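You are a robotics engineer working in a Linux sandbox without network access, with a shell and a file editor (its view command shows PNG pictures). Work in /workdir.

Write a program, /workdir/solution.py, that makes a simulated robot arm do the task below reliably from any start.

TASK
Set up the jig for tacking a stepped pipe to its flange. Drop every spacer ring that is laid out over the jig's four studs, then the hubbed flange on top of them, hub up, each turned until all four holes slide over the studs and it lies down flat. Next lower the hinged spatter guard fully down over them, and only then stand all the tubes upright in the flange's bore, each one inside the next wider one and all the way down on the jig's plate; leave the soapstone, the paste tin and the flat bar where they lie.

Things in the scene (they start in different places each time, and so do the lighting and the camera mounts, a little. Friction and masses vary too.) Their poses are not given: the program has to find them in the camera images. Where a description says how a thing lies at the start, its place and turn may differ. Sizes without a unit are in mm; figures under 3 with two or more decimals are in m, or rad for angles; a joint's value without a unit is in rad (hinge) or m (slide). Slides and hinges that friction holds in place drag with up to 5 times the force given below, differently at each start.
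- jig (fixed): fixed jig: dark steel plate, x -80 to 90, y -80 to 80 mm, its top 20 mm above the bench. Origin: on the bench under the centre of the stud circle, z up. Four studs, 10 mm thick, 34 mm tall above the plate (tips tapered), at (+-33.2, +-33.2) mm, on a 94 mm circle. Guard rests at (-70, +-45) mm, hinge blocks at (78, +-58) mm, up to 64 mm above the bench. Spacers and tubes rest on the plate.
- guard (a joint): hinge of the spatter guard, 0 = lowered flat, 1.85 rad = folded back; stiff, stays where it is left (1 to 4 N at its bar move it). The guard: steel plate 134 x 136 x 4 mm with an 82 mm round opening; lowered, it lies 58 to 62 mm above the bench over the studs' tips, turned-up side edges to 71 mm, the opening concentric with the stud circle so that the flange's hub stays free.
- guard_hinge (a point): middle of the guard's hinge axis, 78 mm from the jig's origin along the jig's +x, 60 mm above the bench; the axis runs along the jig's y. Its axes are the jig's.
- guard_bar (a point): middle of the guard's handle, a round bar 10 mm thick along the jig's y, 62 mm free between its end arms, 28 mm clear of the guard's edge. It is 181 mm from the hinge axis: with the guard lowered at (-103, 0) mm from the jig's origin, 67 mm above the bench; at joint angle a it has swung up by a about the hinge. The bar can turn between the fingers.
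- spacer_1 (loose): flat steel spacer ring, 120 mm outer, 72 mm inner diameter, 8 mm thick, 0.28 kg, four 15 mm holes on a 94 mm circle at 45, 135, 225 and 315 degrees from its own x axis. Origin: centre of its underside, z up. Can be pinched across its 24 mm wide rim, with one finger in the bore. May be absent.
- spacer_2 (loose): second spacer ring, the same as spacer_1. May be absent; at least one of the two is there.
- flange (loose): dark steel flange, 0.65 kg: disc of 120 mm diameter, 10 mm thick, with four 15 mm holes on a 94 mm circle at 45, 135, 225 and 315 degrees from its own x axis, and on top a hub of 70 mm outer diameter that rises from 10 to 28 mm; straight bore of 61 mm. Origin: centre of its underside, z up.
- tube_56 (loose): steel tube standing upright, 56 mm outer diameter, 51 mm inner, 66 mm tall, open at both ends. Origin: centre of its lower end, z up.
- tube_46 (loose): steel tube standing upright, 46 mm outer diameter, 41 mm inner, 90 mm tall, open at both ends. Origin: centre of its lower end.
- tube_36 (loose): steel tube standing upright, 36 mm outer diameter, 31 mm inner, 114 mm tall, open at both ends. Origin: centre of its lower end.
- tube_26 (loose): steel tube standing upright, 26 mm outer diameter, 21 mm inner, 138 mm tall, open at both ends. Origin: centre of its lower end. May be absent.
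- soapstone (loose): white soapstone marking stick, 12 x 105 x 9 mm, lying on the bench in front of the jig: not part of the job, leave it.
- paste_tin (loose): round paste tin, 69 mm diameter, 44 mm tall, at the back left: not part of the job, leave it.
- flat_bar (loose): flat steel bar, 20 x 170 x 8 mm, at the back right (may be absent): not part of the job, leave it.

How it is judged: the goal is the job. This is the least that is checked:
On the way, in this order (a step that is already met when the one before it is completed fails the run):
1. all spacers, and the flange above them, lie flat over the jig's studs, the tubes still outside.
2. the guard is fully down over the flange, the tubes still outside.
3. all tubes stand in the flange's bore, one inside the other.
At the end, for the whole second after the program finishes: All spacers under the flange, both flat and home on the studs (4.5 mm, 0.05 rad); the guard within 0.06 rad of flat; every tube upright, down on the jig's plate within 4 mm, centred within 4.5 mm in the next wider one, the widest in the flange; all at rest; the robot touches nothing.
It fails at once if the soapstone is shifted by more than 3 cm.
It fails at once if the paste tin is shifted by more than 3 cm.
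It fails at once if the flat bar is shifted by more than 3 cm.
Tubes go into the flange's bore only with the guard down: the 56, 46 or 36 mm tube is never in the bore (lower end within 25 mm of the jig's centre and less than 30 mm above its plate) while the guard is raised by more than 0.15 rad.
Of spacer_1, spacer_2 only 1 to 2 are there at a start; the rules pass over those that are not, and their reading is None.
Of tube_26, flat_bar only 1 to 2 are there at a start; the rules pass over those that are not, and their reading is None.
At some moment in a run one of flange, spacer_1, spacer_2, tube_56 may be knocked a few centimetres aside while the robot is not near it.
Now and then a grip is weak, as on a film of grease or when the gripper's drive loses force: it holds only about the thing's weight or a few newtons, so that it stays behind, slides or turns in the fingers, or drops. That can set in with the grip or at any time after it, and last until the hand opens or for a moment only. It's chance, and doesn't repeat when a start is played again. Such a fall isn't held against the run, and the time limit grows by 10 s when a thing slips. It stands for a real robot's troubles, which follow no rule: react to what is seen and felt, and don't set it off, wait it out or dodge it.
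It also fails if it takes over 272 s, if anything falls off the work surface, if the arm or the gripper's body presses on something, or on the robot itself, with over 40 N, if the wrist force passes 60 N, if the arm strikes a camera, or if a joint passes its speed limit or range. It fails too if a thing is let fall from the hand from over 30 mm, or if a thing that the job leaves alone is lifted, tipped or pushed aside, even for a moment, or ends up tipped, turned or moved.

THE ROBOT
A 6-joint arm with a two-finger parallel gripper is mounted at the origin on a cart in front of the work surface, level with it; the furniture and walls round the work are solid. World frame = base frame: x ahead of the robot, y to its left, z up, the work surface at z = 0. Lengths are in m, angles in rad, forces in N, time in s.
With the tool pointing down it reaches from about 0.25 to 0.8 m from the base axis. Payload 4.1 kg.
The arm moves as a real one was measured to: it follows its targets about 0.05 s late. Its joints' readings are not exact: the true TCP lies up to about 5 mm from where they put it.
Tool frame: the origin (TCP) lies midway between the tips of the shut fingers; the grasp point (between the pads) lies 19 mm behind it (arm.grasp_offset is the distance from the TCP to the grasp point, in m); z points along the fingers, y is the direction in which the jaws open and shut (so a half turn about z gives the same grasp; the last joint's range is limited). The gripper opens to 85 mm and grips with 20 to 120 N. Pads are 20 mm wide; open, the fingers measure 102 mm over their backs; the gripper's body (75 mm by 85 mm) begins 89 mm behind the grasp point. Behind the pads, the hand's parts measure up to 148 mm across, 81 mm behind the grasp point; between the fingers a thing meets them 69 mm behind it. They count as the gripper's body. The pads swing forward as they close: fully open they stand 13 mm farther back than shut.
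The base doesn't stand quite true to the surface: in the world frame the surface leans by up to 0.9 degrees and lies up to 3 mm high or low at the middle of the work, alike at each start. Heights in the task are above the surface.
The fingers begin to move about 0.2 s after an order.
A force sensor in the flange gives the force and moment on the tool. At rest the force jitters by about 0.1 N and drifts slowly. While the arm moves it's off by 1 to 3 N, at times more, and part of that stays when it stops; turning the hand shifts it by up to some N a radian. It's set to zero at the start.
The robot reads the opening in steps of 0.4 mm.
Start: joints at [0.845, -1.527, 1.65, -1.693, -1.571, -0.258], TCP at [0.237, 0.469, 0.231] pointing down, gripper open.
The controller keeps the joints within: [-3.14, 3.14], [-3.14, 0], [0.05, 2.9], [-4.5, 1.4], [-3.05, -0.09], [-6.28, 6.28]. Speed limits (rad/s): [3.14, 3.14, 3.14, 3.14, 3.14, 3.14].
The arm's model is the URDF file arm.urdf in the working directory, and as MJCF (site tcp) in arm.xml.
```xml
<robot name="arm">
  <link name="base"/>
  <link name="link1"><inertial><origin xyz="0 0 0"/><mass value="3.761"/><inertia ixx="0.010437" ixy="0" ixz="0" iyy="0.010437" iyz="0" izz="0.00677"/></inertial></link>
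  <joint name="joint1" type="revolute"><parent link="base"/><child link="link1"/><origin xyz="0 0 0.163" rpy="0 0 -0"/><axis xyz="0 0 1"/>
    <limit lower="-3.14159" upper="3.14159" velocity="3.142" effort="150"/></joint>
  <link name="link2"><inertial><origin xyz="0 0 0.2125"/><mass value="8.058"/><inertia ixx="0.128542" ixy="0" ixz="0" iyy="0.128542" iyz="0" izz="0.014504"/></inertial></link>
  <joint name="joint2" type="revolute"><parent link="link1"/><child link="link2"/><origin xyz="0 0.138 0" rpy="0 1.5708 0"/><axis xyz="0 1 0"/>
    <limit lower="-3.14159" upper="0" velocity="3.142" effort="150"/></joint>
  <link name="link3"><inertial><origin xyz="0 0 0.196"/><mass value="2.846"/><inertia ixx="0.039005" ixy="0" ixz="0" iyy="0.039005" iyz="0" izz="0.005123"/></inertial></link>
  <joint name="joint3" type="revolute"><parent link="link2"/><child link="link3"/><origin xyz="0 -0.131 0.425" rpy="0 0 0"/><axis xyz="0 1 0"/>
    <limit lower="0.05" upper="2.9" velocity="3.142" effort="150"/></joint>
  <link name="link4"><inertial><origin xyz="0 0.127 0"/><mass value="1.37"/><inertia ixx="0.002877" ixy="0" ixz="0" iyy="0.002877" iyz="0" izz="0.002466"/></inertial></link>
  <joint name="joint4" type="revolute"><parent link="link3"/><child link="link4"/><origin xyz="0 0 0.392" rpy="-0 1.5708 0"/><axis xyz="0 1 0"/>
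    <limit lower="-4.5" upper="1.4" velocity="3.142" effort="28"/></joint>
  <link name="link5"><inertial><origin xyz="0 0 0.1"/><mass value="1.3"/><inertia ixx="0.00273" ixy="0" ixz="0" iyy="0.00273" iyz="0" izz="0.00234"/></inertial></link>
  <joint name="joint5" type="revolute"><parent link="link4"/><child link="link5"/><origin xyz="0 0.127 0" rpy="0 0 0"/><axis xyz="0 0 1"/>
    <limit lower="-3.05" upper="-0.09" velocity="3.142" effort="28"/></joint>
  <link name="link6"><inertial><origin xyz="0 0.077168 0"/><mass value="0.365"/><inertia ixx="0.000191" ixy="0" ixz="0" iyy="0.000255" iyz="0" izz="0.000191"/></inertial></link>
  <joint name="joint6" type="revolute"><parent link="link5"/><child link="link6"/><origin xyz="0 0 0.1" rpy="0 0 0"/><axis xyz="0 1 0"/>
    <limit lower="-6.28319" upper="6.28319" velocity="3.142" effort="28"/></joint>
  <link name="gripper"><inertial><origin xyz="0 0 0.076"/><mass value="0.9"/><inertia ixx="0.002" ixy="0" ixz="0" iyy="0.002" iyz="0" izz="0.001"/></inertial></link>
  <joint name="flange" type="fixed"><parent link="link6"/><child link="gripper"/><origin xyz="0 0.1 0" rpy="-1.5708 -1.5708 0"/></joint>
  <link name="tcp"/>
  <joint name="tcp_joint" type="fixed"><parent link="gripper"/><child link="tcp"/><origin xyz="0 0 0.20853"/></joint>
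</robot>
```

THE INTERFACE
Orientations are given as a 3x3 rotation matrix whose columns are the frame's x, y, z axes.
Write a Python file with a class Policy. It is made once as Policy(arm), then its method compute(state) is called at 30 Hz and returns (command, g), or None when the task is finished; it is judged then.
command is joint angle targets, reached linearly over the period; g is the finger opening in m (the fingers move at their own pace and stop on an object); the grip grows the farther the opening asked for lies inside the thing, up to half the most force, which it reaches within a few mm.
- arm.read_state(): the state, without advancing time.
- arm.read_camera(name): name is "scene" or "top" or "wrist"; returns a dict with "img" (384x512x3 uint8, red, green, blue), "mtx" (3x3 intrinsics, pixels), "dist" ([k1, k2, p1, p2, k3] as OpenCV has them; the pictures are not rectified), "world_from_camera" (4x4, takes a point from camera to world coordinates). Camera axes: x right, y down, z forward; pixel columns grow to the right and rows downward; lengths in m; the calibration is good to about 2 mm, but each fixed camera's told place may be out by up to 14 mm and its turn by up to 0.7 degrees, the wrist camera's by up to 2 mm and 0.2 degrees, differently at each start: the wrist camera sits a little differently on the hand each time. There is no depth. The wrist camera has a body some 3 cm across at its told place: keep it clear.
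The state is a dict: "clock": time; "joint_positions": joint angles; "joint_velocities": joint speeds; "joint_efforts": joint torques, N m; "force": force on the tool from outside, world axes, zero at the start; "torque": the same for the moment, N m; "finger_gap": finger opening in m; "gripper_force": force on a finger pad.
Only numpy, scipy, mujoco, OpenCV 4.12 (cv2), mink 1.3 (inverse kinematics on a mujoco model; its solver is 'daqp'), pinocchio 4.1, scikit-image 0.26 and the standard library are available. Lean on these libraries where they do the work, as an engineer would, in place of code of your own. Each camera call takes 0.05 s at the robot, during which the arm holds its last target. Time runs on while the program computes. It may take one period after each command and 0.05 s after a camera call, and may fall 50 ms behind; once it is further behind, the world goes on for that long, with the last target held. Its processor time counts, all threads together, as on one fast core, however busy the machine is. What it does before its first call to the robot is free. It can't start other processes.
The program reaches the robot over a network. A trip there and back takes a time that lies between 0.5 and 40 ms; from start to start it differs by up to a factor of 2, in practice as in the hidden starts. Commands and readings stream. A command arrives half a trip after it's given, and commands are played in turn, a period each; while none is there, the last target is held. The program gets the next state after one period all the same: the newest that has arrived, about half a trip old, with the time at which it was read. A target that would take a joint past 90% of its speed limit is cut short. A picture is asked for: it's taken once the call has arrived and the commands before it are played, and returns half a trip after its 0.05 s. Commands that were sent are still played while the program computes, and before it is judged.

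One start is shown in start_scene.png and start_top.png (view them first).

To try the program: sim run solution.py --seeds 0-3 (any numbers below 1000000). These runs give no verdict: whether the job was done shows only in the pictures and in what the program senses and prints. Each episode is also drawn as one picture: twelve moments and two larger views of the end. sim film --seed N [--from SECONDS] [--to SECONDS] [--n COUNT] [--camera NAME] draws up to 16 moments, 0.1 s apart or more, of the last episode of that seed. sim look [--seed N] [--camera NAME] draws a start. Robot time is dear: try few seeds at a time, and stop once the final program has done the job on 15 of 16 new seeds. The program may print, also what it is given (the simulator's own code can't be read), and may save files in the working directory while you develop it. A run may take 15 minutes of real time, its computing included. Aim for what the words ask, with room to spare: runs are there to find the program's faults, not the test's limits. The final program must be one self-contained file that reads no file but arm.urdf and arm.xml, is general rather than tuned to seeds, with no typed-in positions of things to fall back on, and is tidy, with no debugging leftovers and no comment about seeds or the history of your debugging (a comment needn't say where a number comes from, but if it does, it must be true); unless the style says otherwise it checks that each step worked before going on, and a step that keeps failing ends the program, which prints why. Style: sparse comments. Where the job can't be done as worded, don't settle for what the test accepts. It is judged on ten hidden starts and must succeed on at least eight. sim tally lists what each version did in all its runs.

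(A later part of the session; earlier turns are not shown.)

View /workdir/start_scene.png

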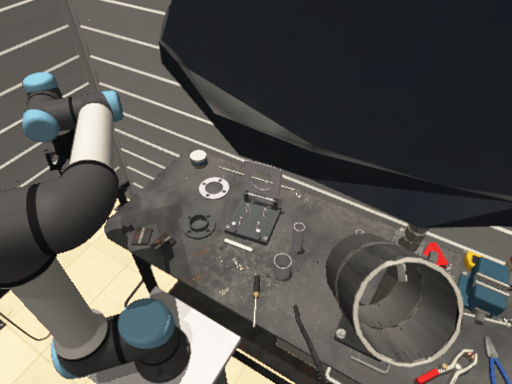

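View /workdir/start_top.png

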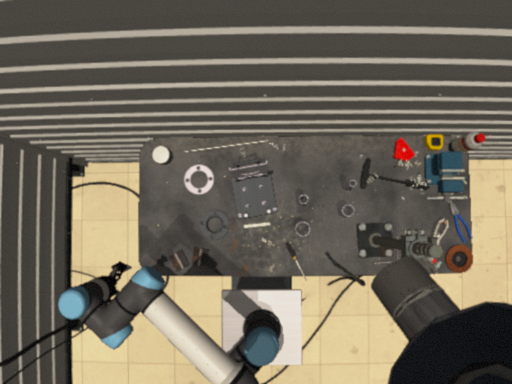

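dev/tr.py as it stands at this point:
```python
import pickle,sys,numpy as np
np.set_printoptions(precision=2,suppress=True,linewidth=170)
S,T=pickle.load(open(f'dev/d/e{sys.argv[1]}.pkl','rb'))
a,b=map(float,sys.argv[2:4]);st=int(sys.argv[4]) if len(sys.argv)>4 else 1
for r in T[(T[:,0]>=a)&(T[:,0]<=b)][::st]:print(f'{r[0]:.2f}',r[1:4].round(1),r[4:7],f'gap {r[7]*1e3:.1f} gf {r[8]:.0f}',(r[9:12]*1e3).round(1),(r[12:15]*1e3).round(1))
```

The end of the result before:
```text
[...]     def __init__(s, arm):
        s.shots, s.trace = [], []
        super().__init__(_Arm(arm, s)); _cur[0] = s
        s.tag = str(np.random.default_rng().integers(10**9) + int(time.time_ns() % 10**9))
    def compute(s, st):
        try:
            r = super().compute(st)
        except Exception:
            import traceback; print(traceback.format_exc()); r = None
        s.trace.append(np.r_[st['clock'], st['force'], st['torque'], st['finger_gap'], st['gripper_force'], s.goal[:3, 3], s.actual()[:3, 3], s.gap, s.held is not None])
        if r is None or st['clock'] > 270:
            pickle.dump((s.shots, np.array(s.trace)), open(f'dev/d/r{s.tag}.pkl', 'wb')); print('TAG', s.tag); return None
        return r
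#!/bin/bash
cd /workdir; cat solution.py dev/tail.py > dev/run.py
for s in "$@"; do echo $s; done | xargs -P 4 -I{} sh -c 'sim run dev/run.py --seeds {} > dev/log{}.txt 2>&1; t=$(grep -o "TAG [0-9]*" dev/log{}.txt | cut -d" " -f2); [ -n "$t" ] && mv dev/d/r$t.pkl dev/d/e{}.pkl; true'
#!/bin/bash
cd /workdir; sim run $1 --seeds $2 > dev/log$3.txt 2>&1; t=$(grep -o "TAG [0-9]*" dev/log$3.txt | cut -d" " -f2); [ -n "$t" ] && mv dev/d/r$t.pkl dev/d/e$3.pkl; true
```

```bash
cd /workdir; cat -n solution.py | sed -n '796,985p'
```

```bash
cd /workdir; python dev/tr.py x2 112.5 116 2; echo; python dev/tr.py x1 49 58 4; grep -v -e askew -e face dev/logx1.txt | tail -32; grep -n -B12 -A5 "ran into" dev/logx2.txt
```

```text
   796	    def survey(self):
   797	        views = yield from self.scan(SURVEY)
   798	        box = np.array([[0.38, -0.15], [0.68, 0.15]])
   799	        jig, match = search(JIG_ROUGH, [views[2], views[5]], box, np.arange(-0.6, 0.61, 0.03))[0]
   800	        jig = fit(JIG, jig, [views[2], views[5]])
   801	        note(f"jig {jig[:3, 3]} {heading(jig)} match {match}")
   802	        if match < 0.35:
   803	            raise Failure("the jig was not found")
   804	        close = []
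   805	        for x, z, yaw in ((-0.05, 0.12, 0), (-0.02, 0.12, np.pi / 2), (0.01, 0.16, np.pi), (0.01, 0.08, np.pi)):
   806	            yield from self.move(jig @ hand((x, 0, z), yaw))
   807	            close.append((yield from self.look()))
   808	        self.gap = 0.0
   809	        yield
   810	        jig, self.mount, self.zoom = calibrate(close + [views[2], views[5]], jig)
   811	        quality = support(JIG, jig, close)
   812	        note(f"cal {jig[:3, 3]} {jig[:3, 2]} mount {self.mount[:3, 3] / MM} zoom {self.zoom} support {quality}")
   813	        if quality < 0.5:
   814	            raise Failure("the jig could not be measured")
   815	        tilt = jig[:3, :3] @ rot("z", -heading(jig))
   816	        self.bench = frame(jig[:3, 3] - tilt @ (jig[:3, 3] * (1, 1, 0)), tilt)
   817	        self.jig, self.goal = np.linalg.inv(self.bench) @ jig, np.linalg.inv(self.bench) @ self.goal
   818	        yield from self.touch_plate(close[-1])
   819	        self.first_views = [v.place(self.bench, self.mount, self.zoom) for v in views]
   820	        self.list_parts(self.first_views)
   821	        self.guard = guard_angle(self.jig, [views[2], close[1].place(self.bench, self.mount, self.zoom)])
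   822	
   823	    def touch_plate(self, view):
   824	        """Pictures cannot tell how far along the hand the camera sits; touching the plate does."""
   825	        yield from self.move(self.jig @ hand((0, 0, PLATE + 0.012), np.pi))
   826	        touch = yield from self.lower(PLATE - 0.008, [PLATE + 0.003, PLATE - 0.003])
   827	        if touch is None:
   828	            raise Failure("the jig's plate is not where it was seen")
   829	        error = touch - PLATE
   830	        note(f"touch {error / MM:.2f}")
   831	        self.mount = self.mount @ frame(view.T[:3, :3].T @ (0, 0, error))
   832	        self.bench = self.bench @ frame((0, 0, error))
   833	        self.goal = shifted(self.goal, (0, 0, -error))
   834	        yield from self.move(at_height(self.goal, 0.10))
   835	
   836	    def list_parts(self, views):
   837	        for part in [make_spacer(), make_spacer(), make_flange()] + [make_tube(d) for d in TUBE_HEIGHTS]:
   838	            # A part that was knocked between pictures matches only in single ones.
   839	            for some in [views] + [[v] for v in views[::-1] if part.name != "tube_26"]:
   840	                part.pose = find(part, some, AREA, self.jig, [p.pose for p in self.loose])
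   841	                if part.pose is not None:
   842	                    break
   843	            if part.pose is not None:
   844	                self.loose.append(part)
   845	            elif not (part.name == "tube_26" or part.kind == "spacer" and self.loose):
   846	                raise Failure(f"the {part.name} was not found")
   847	        T, match = search(TIN, views, AREA)[0]
   848	        note(f"tin {T[:3, 3]} {match}")
   849	        if match > 0.6:
   850	            self.clutter.append((T[:3, 3], apply(T, (0, 0, 0.044)), 0.035))
   851	        T, match = search(SOAPSTONE, views, around(shifted(self.jig, (-0.17, 0, 0)), 0.15), np.arange(0, np.pi, 0.05))[0]
   852	        note(f"soap {T[:3, 3]} {heading(T)} {match}")
   853	        if match > 0.6:
   854	            self.clutter.append((*apply(T, [(-0.055, 0, 0.004), (0.055, 0, 0.004)]), 0.008))
   855	        self.say("found " + ", ".join(p.name for p in self.loose))
   856	
   857	    def relocate(self, part):
   858	        """Search for a part that is not where it was last known; if it is a toppled tube, stand it up."""
   859	        self.gap = OPEN
   860	        others = [p.pose for p in self.loose + self.stack if p is not part]
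   861	        near = np.clip(part.pose[:2, 3], (0.42, -0.2), (0.52, 0.3))
   862	        views = []
   863	        for spot in [near + (0.03, 0.04), near - (0.04, 0.03)] + sorted(SURVEY, key=lambda s: np.linalg.norm(s - near))[:4]:
   864	            yield from self.travel(hand((*spot, 0.29), 0.0))
   865	            views.append((yield from self.look()))
   866	            pose = find(part, views[-1:], AREA, self.jig, others)
   867	            if pose is None and len(views) == 2 and part.kind != "tube":
   868	                pose = find_askew(part, views, part.pose, others)
   869	            if pose is not None:
   870	                part.pose = pose
   871	                return
   872	            if len(views) % 2 == 0 and part.kind == "tube":
   873	                pose = find_lying(part, views, self.first_views, self.jig)
   874	                if pose is not None:
   875	                    part.pose = pose
   876	                    return (yield from self.stand_up(part))
   877	        raise Failure(f"the {part.name} is nowhere to be seen")
   878	
   879	    # ------------------------------------------------------------ spacers, flange and tubes
   880	
   881	    def grasps(self, part):
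   882	        """Hand poses in the part's frame, in groups of falling preference, and the opening to come in with."""
   883	        quarters = [frame(R=rot("z", k * np.pi / 2)) for k in range(4)]
   884	        back = pad_setback(part.pinch)
   885	        if part.kind == "spacer":
   886	            return [[Q @ hand((0, 0.048, 0.0005 - back), np.pi) for Q in quarters]], 0.038
   887	        if part.kind == "flange":
   888	            return [[Q @ hand((0, 0, 0.0115 - back), np.pi) for Q in quarters]], OPEN
   889	        yaws = np.arange(16) * np.pi / 8
   890	        return [[hand((0, 0, part.height - 0.0095), yaw, t) @ frame((0, 0, 0.0095 + back)) for yaw in yaws for t in {tilt, -tilt}]
   891	                for tilt in (0, 0.17, 0.34, 0.5)], part.pinch + 0.022
   892	
   893	    def choose_grasp(self, part):
   894	        groups, gap = self.grasps(part)
   895	        things, options = self.obstacles(part), []
   896	        now = to_vector(self.goal)[5]
   897	        for group in groups:
   898	            for G in group:
   899	                T = part.pose @ G
   900	                room = self.clearance([T, shifted(T, (0, 0, 0.05)), shifted(T, (0, 0, 0.11))], gap, things)
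   901	                turn = abs(to_vector(T)[5] - (now if part.kind == "tube" else np.pi))
   902	                options.append((min(room, 1.5 * ROOM) - 0.003 * turn - 0.02 * lean(G), room, G))
   903	            if max(o[1] for o in options) > ROOM:
   904	                break
   905	        _, room, G = max(options, key=lambda o: o[0])
   906	        note(f"grasp room {room:.3f} tilt {lean(G):.2f} yaw {to_vector(part.pose @ G)[5]:.2f}")
   907	        return G, gap
   908	
   909	    def approach(self, part):
   910	        """Hover over the part, measure it afresh (it may have been knocked aside) and return the grasp."""
   911	        searched = False
   912	        for _ in range(4):
   913	            G, self.gap = self.choose_grasp(part)
   914	            if part.askew():
   915	                return G
   916	            raised = PLATE + 0.04 if apart(part.pose, self.jig) < 0.15 else 0.0
   917	            yield from self.travel(at_height(part.pose @ G, max(0.085, part.height + 0.03) + raised))
   918	            view = yield from self.look()
   919	            pose = find(part, [view], around(part.pose, 0.09), self.jig, [p.pose for p in self.loose if p is not part])
   920	            if pose is None:
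   921	                if searched:
   922	                    return G
   923	                yield from self.relocate(part)
   924	                searched = True
   925	                continue
   926	            turn = 0 if part.kind == "tube" else (heading(pose) - heading(part.pose) + np.pi / 4) % (np.pi / 2) - np.pi / 4
   927	            moved, part.pose = apart(pose, part.pose), frame(pose[:3, 3], rot("z", heading(part.pose) + turn))
   928	            if moved < 0.008 and abs(turn) < 0.15:
   929	                return G
   930	        raise Setback(f"the {part.name} could not be measured")
   931	
   932	    def pick(self, part):
   933	        G = yield from self.approach(part)
   934	        if part.askew():
   935	            return (yield from self.seize(part, G @ frame((0, 0, -0.0015))))
   936	        T = part.pose @ G
   937	        yield from self.move(at_height(T, self.goal[2, 3]))
   938	        yield from self.move(at_height(T, part.height + 0.010))
   939	        if part.kind == "tube":
   940	            blocked = (yield from self.lower(T[2, 3], [T[2, 3] - 0.004])) is not None
   941	        else:
   942	            # The finger tips feel for the bench beside a spacer, or for the flange's disc.
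   943	            level = part.pose[2, 3] + 0.01 * (part.kind == "flange") - pad_setback(self.gap)
   944	            touch = yield from self.lower(level - 0.008, [level + 0.001, level - 0.002])
   945	            note(f"bench touch {touch} expected {level}")
   946	            blocked = touch is None or touch > level + 0.0055
   947	            if not blocked:
   948	                part.pose = shifted(part.pose, (0, 0, touch - level))
   949	                yield from self.move(part.pose @ G)
   950	        if blocked:
   951	            self.clutter.append((T[:3, 3] * (1, 1, 0), T[:3, 3] * (1, 1, 0) + (0, 0, 0.005), 0.002))
   952	            yield from self.move(shifted(T, (0, 0, 0.06)))
   953	            raise Setback(f"the fingers did not come down beside the {part.name}")
   954	        yield from self.close_on(part)
   955	
   956	    def close_on(self, part):
   957	        yield from self.fingers(part.pinch - 0.015)
   958	        note(f"gap {self.state['finger_gap']} force {self.state['gripper_force']} {self.force()}")
   959	        self.held, self.grip = part, np.linalg.inv(self.goal) @ part.pose
   960	
   961	    def seize(self, part, G):
   962	        """Take a part that lies askew, coming in along the fingers, and lift it clear."""
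   963	        T = part.pose @ G
   964	        start = T @ frame((0, 0, -0.02 - min(part.height, 0.03)))
   965	        top = part.height * (part.kind == "tube") + 0.02
   966	        clear = top if part.kind == "tube" else max(0.07 - apply(part.pose, part.hull())[:, 2].min(), top)
   967	        yield from self.travel(start)
   968	        try:
   969	            yield from self.move(T, wary=True)
   970	        except Setback:
   971	            self.clutter.append((T[:3, 3], T[:3, 3] + (0, 0, 0.005), 0.002))
   972	            part.pose = frame((*part.pose[:2, 3], 0))
   973	            yield from self.move(start)
   974	            raise
   975	        yield from self.close_on(part)
   976	        yield from self.move(shifted(T, (0, 0, 0.02)), watch=True, wary=part.kind == "spacer")
   977	        yield from self.move(shifted(T, (0, 0, clear)), watch=True)
   978	
   979	    def stand_up(self, tube):
   980	        """Grip a lying tube slantwise near one end, swing it upright and set it down."""
   981	        self.gap = min(tube.pinch + 0.025, OPEN)
   982	        middle = apply(tube.pose, (0, 0, tube.height / 2))
   983	        yield from self.travel(hand((middle[0] - 0.04, max(middle[1], -0.22), 0.2), 0.0))
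   984	        tube.pose = fit_lying(tube, tube.pose, [(yield from self.look())])
   985	        things, options = self.obstacles(tube), []
```

```text
112.53 [ 1.9 -2.4 -0.5] [ 0.06 -0.34  0.11] gap 77.9 gf 0 [ 486.2 -290.6   43.6] [ 486.2 -290.6   45.2]
112.59 [ 1.7 -2.8 -0.2] [ 0.05 -0.32  0.1 ] gap 77.9 gf 0 [ 486.2 -290.6   42.8] [ 486.2 -290.6   44.1]
112.66 [ 1.8 -2.6 -0.5] [ 0.06 -0.33  0.1 ] gap 77.9 gf 0 [ 486.2 -290.6   42.8] [ 486.2 -290.6   43.2]
112.72 [ 2.  -2.5 -0.7] [ 0.05 -0.33  0.1 ] gap 77.9 gf 0 [ 486.2 -290.6   42.8] [ 486.2 -290.5   42.7]
112.79 [ 2.  -2.3 -0.4] [ 0.05 -0.34  0.1 ] gap 77.9 gf 0 [ 486.2 -290.6   42.8] [ 486.2 -290.6   42.8]
112.86 [ 2.2 -2.7 -0.7] [ 0.05 -0.35  0.1 ] gap 77.5 gf 0 [ 486.2 -290.6   42.8] [ 486.2 -290.6   42.8]
112.92 [ 2.1 -2.4 -0.7] [ 0.06 -0.34  0.1 ] gap 68.2 gf 0 [ 486.2 -290.6   42.8] [ 486.2 -290.6   42.8]
112.99 [ 1.7 -2.4 -0.8] [ 0.06 -0.33  0.1 ] gap 58.5 gf 0 [ 486.2 -290.6   42.8] [ 486.2 -290.6   42.8]
113.06 [ 1.4 -2.6  9.3] [-0.06  0.25  0.1 ] gap 51.3 gf 61 [ 486.2 -290.6   42.8] [ 486.7 -290.9   43.7]
113.12 [ 2.  -1.8 10.2] [0.15 0.29 0.07] gap 51.3 gf 61 [ 486.2 -290.6   42.8] [ 486.7 -291.    43.7]
113.19 [ 1.8 -1.5 10.2] [0.16 0.27 0.07] gap 51.3 gf 61 [ 486.2 -290.6   43.1] [ 486.6 -291.    43.7]
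113.26 [ 2.3 -2.2  7.4] [-0.03 -0.01  0.11] gap 51.3 gf 61 [ 486.2 -290.6   48.4] [ 486.6 -291.    43.7]
113.33 [ 1.2 -2.2 -5.4] [ 0.19 -0.43  0.07] gap 51.3 gf 63 [ 486.2 -290.6   57.5] [ 486.1 -290.4   45.1]
113.39 [ 2.1 -3.1 -3.8] [ 0.13 -0.45  0.1 ] gap 51.3 gf 63 [ 486.2 -290.6   62.5] [ 485.8 -290.2   51.9]
113.46 [ 2.5 -2.6 -1. ] [ 0.07 -0.43  0.11] gap 51.3 gf 63 [ 486.2 -290.6   62.8] [ 486.2 -290.6   60. ]
113.53 [ 1.7 -2.4 -2.4] [ 0.1  -0.43  0.09] gap 51.3 gf 63 [ 486.3 -290.6   62.8] [ 486.5 -290.7   63. ]
113.59 [ 1.8 -2.5 -2.6] [ 0.11 -0.42  0.09] gap 51.3 gf 63 [ 486.4 -290.5   62.7] [ 486.3 -290.6   62.9]
113.66 [ 1.3 -2.3 -2.9] [ 0.1  -0.41  0.09] gap 51.3 gf 63 [ 486.8 -290.3   62.6] [ 486.2 -290.5   62.7]
113.72 [ 1.6 -2.7 -3.1] [ 0.11 -0.42  0.09] gap 51.3 gf 63 [ 487.3 -290.1   62.4] [ 486.4 -290.4   62.5]
113.79 [ 1.8 -2.6 -3.2] [ 0.14 -0.44  0.1 ] gap 51.3 gf 63 [ 488.1 -289.8   62.1] [ 486.8 -290.2   62.4]
113.86 [ 1.  -2.8 -3.4] [ 0.13 -0.47  0.08] gap 51.3 gf 63 [ 489.1 -289.4   61.7] [ 487.4 -290.    62.1]
113.92 [ 1.4 -2.5 -2.5] [ 0.15 -0.51  0.08] gap 51.3 gf 63 [ 490.3 -288.8   61.2] [ 488.3 -289.6   61.8]
113.99 [ 1.3 -2.6 -2.7] [ 0.17 -0.59  0.1 ] gap 51.3 gf 63 [ 491.8 -288.2   60.6] [ 489.4 -289.1   61.4]
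114.06 [ 1.4 -3.4 -3.3] [ 0.23 -0.67  0.1 ] gap 51.3 gf 63 [ 493.4 -287.5   60. ] [ 490.7 -288.6   60.9]
114.12 [ 0.2 -2.6 -3. ] [ 0.27 -0.75  0.08] gap 51.3 gf 63 [ 495.2 -286.7   59.3] [ 492.3 -287.9   60.3]
114.19 [ 0.7 -2.8 -3.3] [ 0.32 -0.86  0.06] gap 51.3 gf 63 [ 497.1 -285.9   58.5] [ 494.1 -287.2   59.6]
114.26 [ 0.4 -2.6 -3.9] [ 0.39 -0.98  0.08] gap 51.3 gf 63 [ 499.1 -285.1   57.7] [ 496.  -286.3   58.9]
114.33 [ 0.3 -3.2 -4. ] [ 0.45 -1.1   0.08] gap 51.3 gf 63 [ 501.2 -284.2   56.9] [ 497.9 -285.5   58.1]
114.39 [ 0.3 -3.5 -4.6] [ 0.52 -1.22  0.06] gap 51.3 gf 63 [ 503.2 -283.3   56.1] [ 500.  -284.6   57.3]
114.46 [ 0.2 -3.2 -4. ] [ 0.58 -1.33  0.06] gap 51.3 gf 63 [ 505.2 -282.5   55.4] [ 502.1 -283.7   56.5]
114.53 [-1.1 -2.7 -4.5] [ 0.6  -1.36  0.  ] gap 51.3 gf 63 [ 507.1 -281.7   54.6] [ 504.1 -282.8   55.6]
114.59 [-9.5 -1.2 34.4] [-2.93  4.57 -1.02] gap 51.3 gf 79 [ 507.9 -281.3   54.3] [ 506.2 -282.9   56.3]
114.66 [-9.6  1.2 60.9] [-5.49  8.39 -1.6 ] gap 51.3 gf 91 [ 506.1 -282.1   55. ] [ 508.7 -283.4   58.2]
114.72 [-4.5 -0.8 32.2] [-2.76  3.88 -0.82] gap 51.3 gf 79 [ 504.2 -282.9   55.7] [ 509.  -283.2   58. ]
114.79 [-0.8 -2.7  0.4] [ 0.16 -0.66 -0.08] gap 51.3 gf 66 [ 502.2 -283.8   56.5] [ 506.3 -282.8   56.7]
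114.86 [ 0.3 -2.2 -5.3] [ 0.67 -1.41  0.04] gap 51.3 gf 63 [ 501.2 -284.2   57.2] [ 503.5 -283.1   56.1]
114.92 [-2.8 -4.5 -2.7] [ 0.27 -0.75  0.11] gap 51.3 gf 63 [ 501.2 -284.2   62.5] [ 501.3 -284.    57. ]
114.99 [-0.3 -2.9 -6.4] [ 0.61 -1.36  0.05] gap 51.3 gf 63 [ 501.2 -284.2   71.9] [ 500.6 -284.4   59.6]
115.06 [ 0.7 -2.7 -5.6] [ 0.59 -1.35  0.07] gap 51.3 gf 63 [ 501.2 -284.2   78.1] [ 500.7 -284.1   66.5]
115.12 [ 0.7 -2.5 -2.6] [ 0.47 -1.16  0.11] gap 51.3 gf 63 [ 501.2 -284.2   78.8] [ 501.1 -284.2   75. ]
115.19 [ 0.5 -2.7 -3.9] [ 0.52 -1.18  0.07] gap 51.3 gf 63 [ 501.1 -284.2   78.8] [ 501.5 -284.3   78.9]
115.26 [ 0.7 -2.6 -4.9] [ 0.58 -1.3   0.06] gap 51.3 gf 63 [ 500.8 -284.4   78.8] [ 501.3 -284.2   79. ]
115.33 [ 0.9 -2.5 -5.3] [ 0.6  -1.33  0.04] gap 51.3 gf 63 [ 500.  -284.7   78.8] [ 501.  -284.1   78.6]
115.39 [ 1.1 -3.  -5.1] [ 0.57 -1.32  0.07] gap 51.3 gf 63 [ 498.7 -285.2   78.8] [ 500.6 -284.3   78.4]
115.46 [ 0.8 -2.7 -5.1] [ 0.56 -1.29  0.06] gap 51.3 gf 63 [ 497.  -286.    78.8] [ 499.6 -284.7   78.3]
115.53 [ 1.3 -2.8 -4.5] [ 0.52 -1.2   0.06] gap 51.3 gf 63 [ 495.  -286.8   78.8] [ 498.1 -285.3   78.3]
115.59 [ 1.6 -2.3 -4.8] [ 0.46 -1.08  0.07] gap 51.3 gf 63 [ 492.9 -287.7   78.8] [ 496.3 -286.1   78.4]
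115.66 [ 1.2 -2.6 -4.2] [ 0.38 -0.93  0.08] gap 51.3 gf 63 [ 490.7 -288.7   78.8] [ 494.1 -287.    78.5]
115.72 [ 1.1 -3.1 -4.3] [ 0.31 -0.78  0.07] gap 51.3 gf 63 [ 488.8 -289.5   78.8] [ 491.9 -288.    78.6]
115.79 [ 1.3 -2.5 -2.8] [ 0.21 -0.64  0.11] gap 51.3 gf 63 [ 487.2 -290.2   78.8] [ 489.7 -288.9   78.7]
115.86 [ 1.1 -2.8 -2.3] [ 0.14 -0.52  0.11] gap 51.3 gf 63 [ 486.1 -290.6   78.8] [ 487.8 -289.8   78.7]
115.92 [ 1.2 -2.8 -3.5] [ 0.11 -0.43  0.09] gap 51.3 gf 63 [ 485.4 -290.9   78.8] [ 486.4 -290.4   78.8]
115.99 [ 1.4 -2.8 -3.5] [ 0.1  -0.39  0.11] gap 51.3 gf 63 [ 485.2 -291.    78.8] [ 485.4 -290.9   78.8]

49.02 [ 7.9  2.1 -2.7] [-0.2  -0.84 -0.14] gap 38.1 gf 0 [477.1  96.5  95.7] [476.9  96.5 126.9]
49.15 [ 8.   3.1 -3.1] [-0.23 -0.87 -0.15] gap 38.1 gf 0 [477.1  96.5  79.9] [476.5  96.5  89.6]
49.28 [ 8.4  3.  -1.8] [-0.19 -0.82 -0.15] gap 38.1 gf 0 [477.1  96.5  79.3] [476.7  96.5  79.1]
49.42 [ 8.6  2.9 -0.4] [-0.17 -0.8  -0.15] gap 38.1 gf 0 [477.1  96.5  79.3] [477.1  96.5  79.2]
49.55 [ 8.8  3.  -0.9] [-0.18 -0.81 -0.15] gap 38.1 gf 0 [477.1  96.5  79.3] [477.1  96.5  79.3]
49.68 [ 9.1  2.7 -1. ] [-0.18 -0.8  -0.15] gap 38.1 gf 0 [477.   96.5  79. ] [477.1  96.5  79.2]
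49.82 [ 8.6  2.8 -0.8] [-0.18 -0.8  -0.15] gap 38.1 gf 0 [476.8  96.6  78.3] [477.   96.5  78.9]
49.95 [ 8.6  2.7 -1. ] [-0.18 -0.8  -0.15] gap 38.1 gf 0 [476.3  96.8  76.9] [476.7  96.6  78. ]
50.08 [ 8.9  2.4 -0.9] [-0.19 -0.8  -0.14] gap 38.1 gf 0 [475.6  97.1  74.8] [476.2  96.8  76.5]
50.22 [ 8.4  2.2 -1.2] [-0.19 -0.79 -0.15] gap 38.1 gf 0 [474.7  97.5  72.1] [475.4  97.2  74.2]
50.35 [ 8.3  2.9 -1.9] [-0.19 -0.8  -0.16] gap 38.1 gf 0 [473.6  97.9  69. ] [474.5  97.6  71.4]
50.48 [ 8.6  2.7 -1.8] [-0.18 -0.8  -0.15] gap 38.1 gf 0 [472.5  98.4  65.6] [473.4  98.   68.2]
50.62 [ 9.1  3.3 -1.6] [-0.18 -0.81 -0.16] gap 38.1 gf 0 [471.4  98.8  62.3] [472.3  98.5  64.9]
50.75 [ 8.6  2.3 -1.6] [-0.19 -0.8  -0.15] gap 38.1 gf 0 [470.4  99.2  59.3] [471.2  98.9  61.6]
50.88 [ 9.2  2.5 -2.1] [-0.2  -0.81 -0.16] gap 38.1 gf 0 [469.6  99.6  56.8] [470.2  99.3  58.7]
51.02 [ 9.2  2.5 -1.5] [-0.2  -0.81 -0.16] gap 38.1 gf 0 [468.9  99.9  54.9] [469.4  99.7  56.3]
51.15 [ 9.2  2.7 -1.4] [-0.19 -0.81 -0.16] gap 38.1 gf 0 [468.5 100.   53.7] [468.8  99.9  54.5]
51.28 [ 9.1  3.2 -1.3] [-0.19 -0.81 -0.15] gap 38.1 gf 0 [468.3 100.1  53.1] [468.4 100.1  53.5]
51.42 [ 8.8  3.  -1.5] [-0.18 -0.82 -0.16] gap 38.1 gf 0 [468.3 100.1  53. ] [468.3 100.1  53. ]
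51.55 [ 8.8  2.7 -0.9] [-0.18 -0.82 -0.15] gap 38.1 gf 0 [468.3 100.1  53. ] [468.3 100.1  53. ]
51.68 [ 8.9  2.8 -1. ] [-0.18 -0.81 -0.15] gap 38.1 gf 0 [468.3 100.1  53. ] [468.3 100.1  53. ]
51.82 [10.1  1.  -0.1] [-0.62 -1.1   0.  ] gap 23.7 gf 19 [468.3 100.1  53. ] [468.3 100.1  53. ]
51.95 [9.7 3.  3.5] [-0.2  -0.52 -0.17] gap 19.7 gf 58 [468.3 100.1  53. ] [468.5 100.1  53.2]
52.08 [ 9.7  2.5 -0.8] [-0.26 -0.97 -0.13] gap 23.7 gf 17 [468.3 100.1  53. ] [468.4 100.1  53.1]
52.22 [ 9.7  2.5 -0.5] [-0.24 -0.96 -0.14] gap 23.7 gf 20 [468.3 100.1  53. ] [468.4 100.1  53. ]
52.35 [ 9.7  3.  -0.6] [-0.22 -0.96 -0.14] gap 23.3 gf 24 [468.3 100.1  53. ] [468.4 100.1  53. ]
52.73 [ 9.5  2.7 -1.1] [-0.24 -1.03 -0.15] gap 23.3 gf 24 [468.3 100.1  54.8] [468.4 100.1  53.1]
52.86 [ 8.6  2.6 -5.6] [-0.35 -1.06 -0.13] gap 23.0 gf 24 [468.3 100.1  75.6] [467.9 100.1  57.7]
52.99 [ 9.4  3.2 -1.2] [-0.19 -0.79 -0.16] gap 9.0 gf 0 [468.3 100.1  92.6] [468.2 100.1  80.9]
53.12 [ 8.4  2.8 -1. ] [-0.18 -0.77 -0.15] gap 9.0 gf 0 [468.2 100.5  93.1] [468.7 100.1  93.4]
53.26 [ 8.6  2.  -1.5] [-0.29 -0.85 -0.12] gap 9.0 gf 0 [466.4 108.6  93.1] [468.1 101.4  93.1]
53.39 [ 9.5  1.2 -1.7] [-0.32 -0.84 -0.1 ] gap 9.0 gf 0 [461.5 131.   93.1] [465.8 112.3  92.9]
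53.52 [ 9.   1.6 -0.1] [-0.24 -0.73 -0.11] gap 9.0 gf 0 [454.1 165.3  93.1] [460.2 137.8  92.9]
53.66 [ 9.2  3.  -0.9] [-0.09 -0.57 -0.11] gap 9.0 gf 0 [445.7 203.4  93.1] [452.3 173.8  93. ]
53.79 [ 7.6  3.  -1.5] [ 0.06 -0.39 -0.1 ] gap 9.0 gf 0 [438.7 235.5  93.1] [444.  211.4  93.1]
53.92 [ 8.1  3.4 -0.6] [ 0.16 -0.27 -0.1 ] gap 9.0 gf 0 [434.6 254.6  93.1] [437.3 241.1  93.2]
54.06 [ 7.6  3.6 -0.3] [ 0.19 -0.2  -0.08] gap 9.0 gf 0 [433.4 259.9  93.1] [433.9 256.9  93.2]
54.19 [7.6 3.  0. ] [ 0.1  -0.23 -0.07] gap 9.0 gf 0 [433.4 259.9  91.7] [433.2 260.2  93.1]
54.33 [8.4 2.4 1.8] [ 0.07 -0.27 -0.08] gap 9.0 gf 0 [433.4 259.9  70.5] [433.7 260.1  89.1]
54.46 [7.7 3.  1.6] [ 0.09 -0.26 -0.08] gap 9.0 gf 0 [433.4 259.9  35.6] [433.9 260.1  63. ]
54.59 [ 8.   2.3 -2. ] [ 0.07 -0.24 -0.09] gap 9.0 gf 0 [433.4 259.9  18.4] [433.1 259.9  29.5]
54.73 [ 8.   3.5 -0.1] [ 0.08 -0.26 -0.08] gap 9.0 gf 0 [433.4 259.9  18. ] [433.  259.8  17.6]
54.86 [7.8 3.3 0.2] [ 0.08 -0.26 -0.08] gap 9.0 gf 0 [433.4 259.9  18. ] [433.4 259.9  17.8]
54.99 [7.8 3.1 0.5] [ 0.09 -0.25 -0.07] gap 9.0 gf 0 [433.4 259.9  17.2] [433.4 260.   17.9]
55.12 [8.4 3.1 0.1] [ 0.08 -0.26 -0.08] gap 9.0 gf 0 [433.4 259.9  15.9] [433.4 260.   17. ]
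55.26 [8.1 2.7 0.3] [ 0.08 -0.26 -0.08] gap 9.0 gf 0 [433.4 259.9  14.6] [433.4 259.9  15.6]
55.39 [7.6 3.  0.1] [ 0.07 -0.26 -0.08] gap 9.0 gf 0 [433.4 259.9  13.2] [433.4 260.   14.3]
55.52 [7.7 2.8 0.1] [ 0.06 -0.26 -0.08] gap 9.0 gf 0 [433.4 259.9  11.9] [433.4 260.   12.9]
55.66 [ 7.7  2.7 -0.1] [ 0.07 -0.26 -0.07] gap 9.0 gf 0 [433.4 259.9  10.6] [433.4 259.9  11.6]
55.79 [7.7 2.9 0.4] [ 0.07 -0.26 -0.08] gap 9.0 gf 0 [433.4 259.9   9.2] [433.4 259.9  10.3]
55.92 [8.1 3.2 0.9] [ 0.07 -0.27 -0.07] gap 9.0 gf 0 [433.4 259.9   7.9] [433.4 259.9   8.9]
56.06 [8.2 2.8 0.2] [ 0.06 -0.26 -0.08] gap 9.0 gf 0 [433.4 259.9   6.6] [433.4 260.    7.6]
56.19 [8.2 2.7 0.1] [ 0.06 -0.26 -0.08] gap 9.0 gf 0 [433.4 259.9   5.2] [433.4 259.9   6.2]
56.33 [ 8.1  2.9 -0. ] [ 0.06 -0.26 -0.08] gap 9.0 gf 0 [433.4 259.9   3.9] [433.4 259.9   4.9]
56.46 [ 8.6  2.9 -0. ] [ 0.06 -0.27 -0.08] gap 9.0 gf 0 [433.4 259.9   2.6] [433.4 259.9   3.6]
56.59 [8.2 2.4 0.2] [ 0.06 -0.26 -0.08] gap 9.0 gf 0 [433.4 259.9   1.2] [433.4 259.9   2.3]
56.73 [ 8.6  2.4 -0. ] [ 0.06 -0.27 -0.09] gap 9.0 gf 0 [433.4 259.9  -0.1] [433.4 259.9   0.9]
56.86 [7.4 2.2 3.5] [-0.09 -0.16 -0.08] gap 9.0 gf 2 [433.4 259.9  -1.5] [433.4 259.9  -0.4]
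56.99 [8.  2.8 0.2] [ 0.07 -0.27 -0.09] gap 9.0 gf 0 [433.4 259.9  -0.4] [433.4 260.   -0.3]
57.12 [8.4 2.9 0.2] [ 0.07 -0.26 -0.08] gap 9.0 gf 0 [433.4 259.9  -0.4] [433.4 260.   -0.3]
57.26 [8.2 2.8 0.2] [ 0.06 -0.26 -0.08] gap 23.7 gf 0 [433.4 259.9  -0.4] [433.4 259.9  -0.4]
57.39 [8.3 2.8 0.4] [ 0.06 -0.26 -0.08] gap 38.1 gf 0 [433.4 259.9  -0.4] [433.4 259.9  -0.4]
57.52 [ 8.3  2.7 -0. ] [ 0.07 -0.27 -0.08] gap 38.1 gf 0 [433.4 259.9  -0.1] [433.4 259.9  -0.4]
57.66 [ 7.8  3.  -2. ] [ 0.06 -0.25 -0.08] gap 38.1 gf 0 [433.4 259.9  15.6] [433.1 259.8   1.4]
57.79 [9.  2.9 0.6] [ 0.08 -0.28 -0.08] gap 38.1 gf 0 [433.4 259.9  33.8] [433.2 259.9  20.7]
57.92 [8.4 2.2 1. ] [ 0.07 -0.28 -0.08] gap 38.1 gf 0 [433.4 259.9  36.2] [433.9 260.1  34.9]
      15.9      grasp room 0.088 tilt 0.00 yaw 2.75
      15.9      route room 0.046 z 0.100 detour None
      20.5      find spacer [ 0.4173  0.2609 -0.0017] match 0.99 support 1.00
      22.6      bench touch -0.0019324577327321617 expected -0.0029119999569070017
      23.2      gap 0.020104 force 56.753905138775735 [ 6.1974 -0.9033  7.4983]
      23.5      route room 0.017 z 0.075 detour None
      28.3 s  spacer on the studs? Not yet: INJECTED
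      29.3      route room 0.068 z 0.152 detour None
      30.5      seated spacer d [ 2.54  1.28 -5.48] lean 0.028 support 0.18
      30.5      route room 0.028 z 0.100 detour None
      31.7      seated spacer d [-1.12 -0.95  0.44] lean 0.065 support 0.23
      31.7      grasp room -0.006 tilt 0.00 yaw 3.47
      31.7      route room 0.035 z 0.145 detour None
      33.9      route room 0.094 z 0.290 detour None
      39.1      route room 0.101 z 0.290 detour None
      40.2      grasp room 0.001 tilt 0.00 yaw 3.73
      40.2      route room 0.100 z 0.290 detour None
      52.0      gap 0.019745 force 63.22535145358415 [10.4536  4.6326  0.6796]
      52.5 s  spacer on the studs? Not yet: the grip on the spacer gave way
      52.5      route room 0.007 z 0.093 detour None
      57.9      grasp room 0.080 tilt 0.00 yaw 3.73
      57.9      route room 0.078 z 0.085 detour None
      58.5      route room 0.196 z 0.290 detour None
      64.1      route room 0.181 z 0.290 detour None
      65.1      route room 0.199 z 0.290 detour None
      68.7      route room 0.140 z 0.290 detour None
      69.7      route room 0.070 z 0.290 detour None
      71.0      route room 0.070 z 0.290 detour None
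    Stopped: the spacer is nowhere to be seen
    TAG 1415686369
seed 4 drawn, picture: /workdir/pics/film_35_4.png
1 run
123-      97.2      guard 1.84 score 0.65 other 0.43
124-      97.2      route room 0.048 z 0.273 detour None
125-     100.0      bar gap 0.004667 [0.5876 0.1208 2.6064]
126-     104.7      swing end 0.024 give [-3.3734  0.      0.    ] drag 3.774773570567123
127-     105.7      route room 0.080 z 0.160 detour None
128-     107.0      route room 0.098 z 0.160 detour None
129-     107.6      guard 0.00 score 0.88 other 0.54
130-     107.6 s  guard down
131-     107.6      grasp room 0.029 tilt 0.17 yaw 0.40
132-     107.6      route room 0.040 z 0.160 detour None
133-     110.6      find tube_56 [ 0.4879 -0.2899 -0.001 ] match 0.98 support 0.99
134-     113.2      gap 0.051337 force 61.46879086154513 [ 1.8407 -1.5032 10.2044]
135:     114.9 s  tube_56 in the bore? Not yet: the hand ran into something
136-     114.9      route room 0.013 z 0.079 detour None
137-     119.1      grasp room 0.028 tilt 0.17 yaw 0.40
138-     119.1      route room 0.028 z 0.096 detour None
139-     119.7      find tube_56 [ 0.4869 -0.2898 -0.001 ] match 0.99 support 0.99
140-     122.3      gap 0.051337 force 61.44859098480083 [ 1.7393 -1.5022 10.3065]
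```

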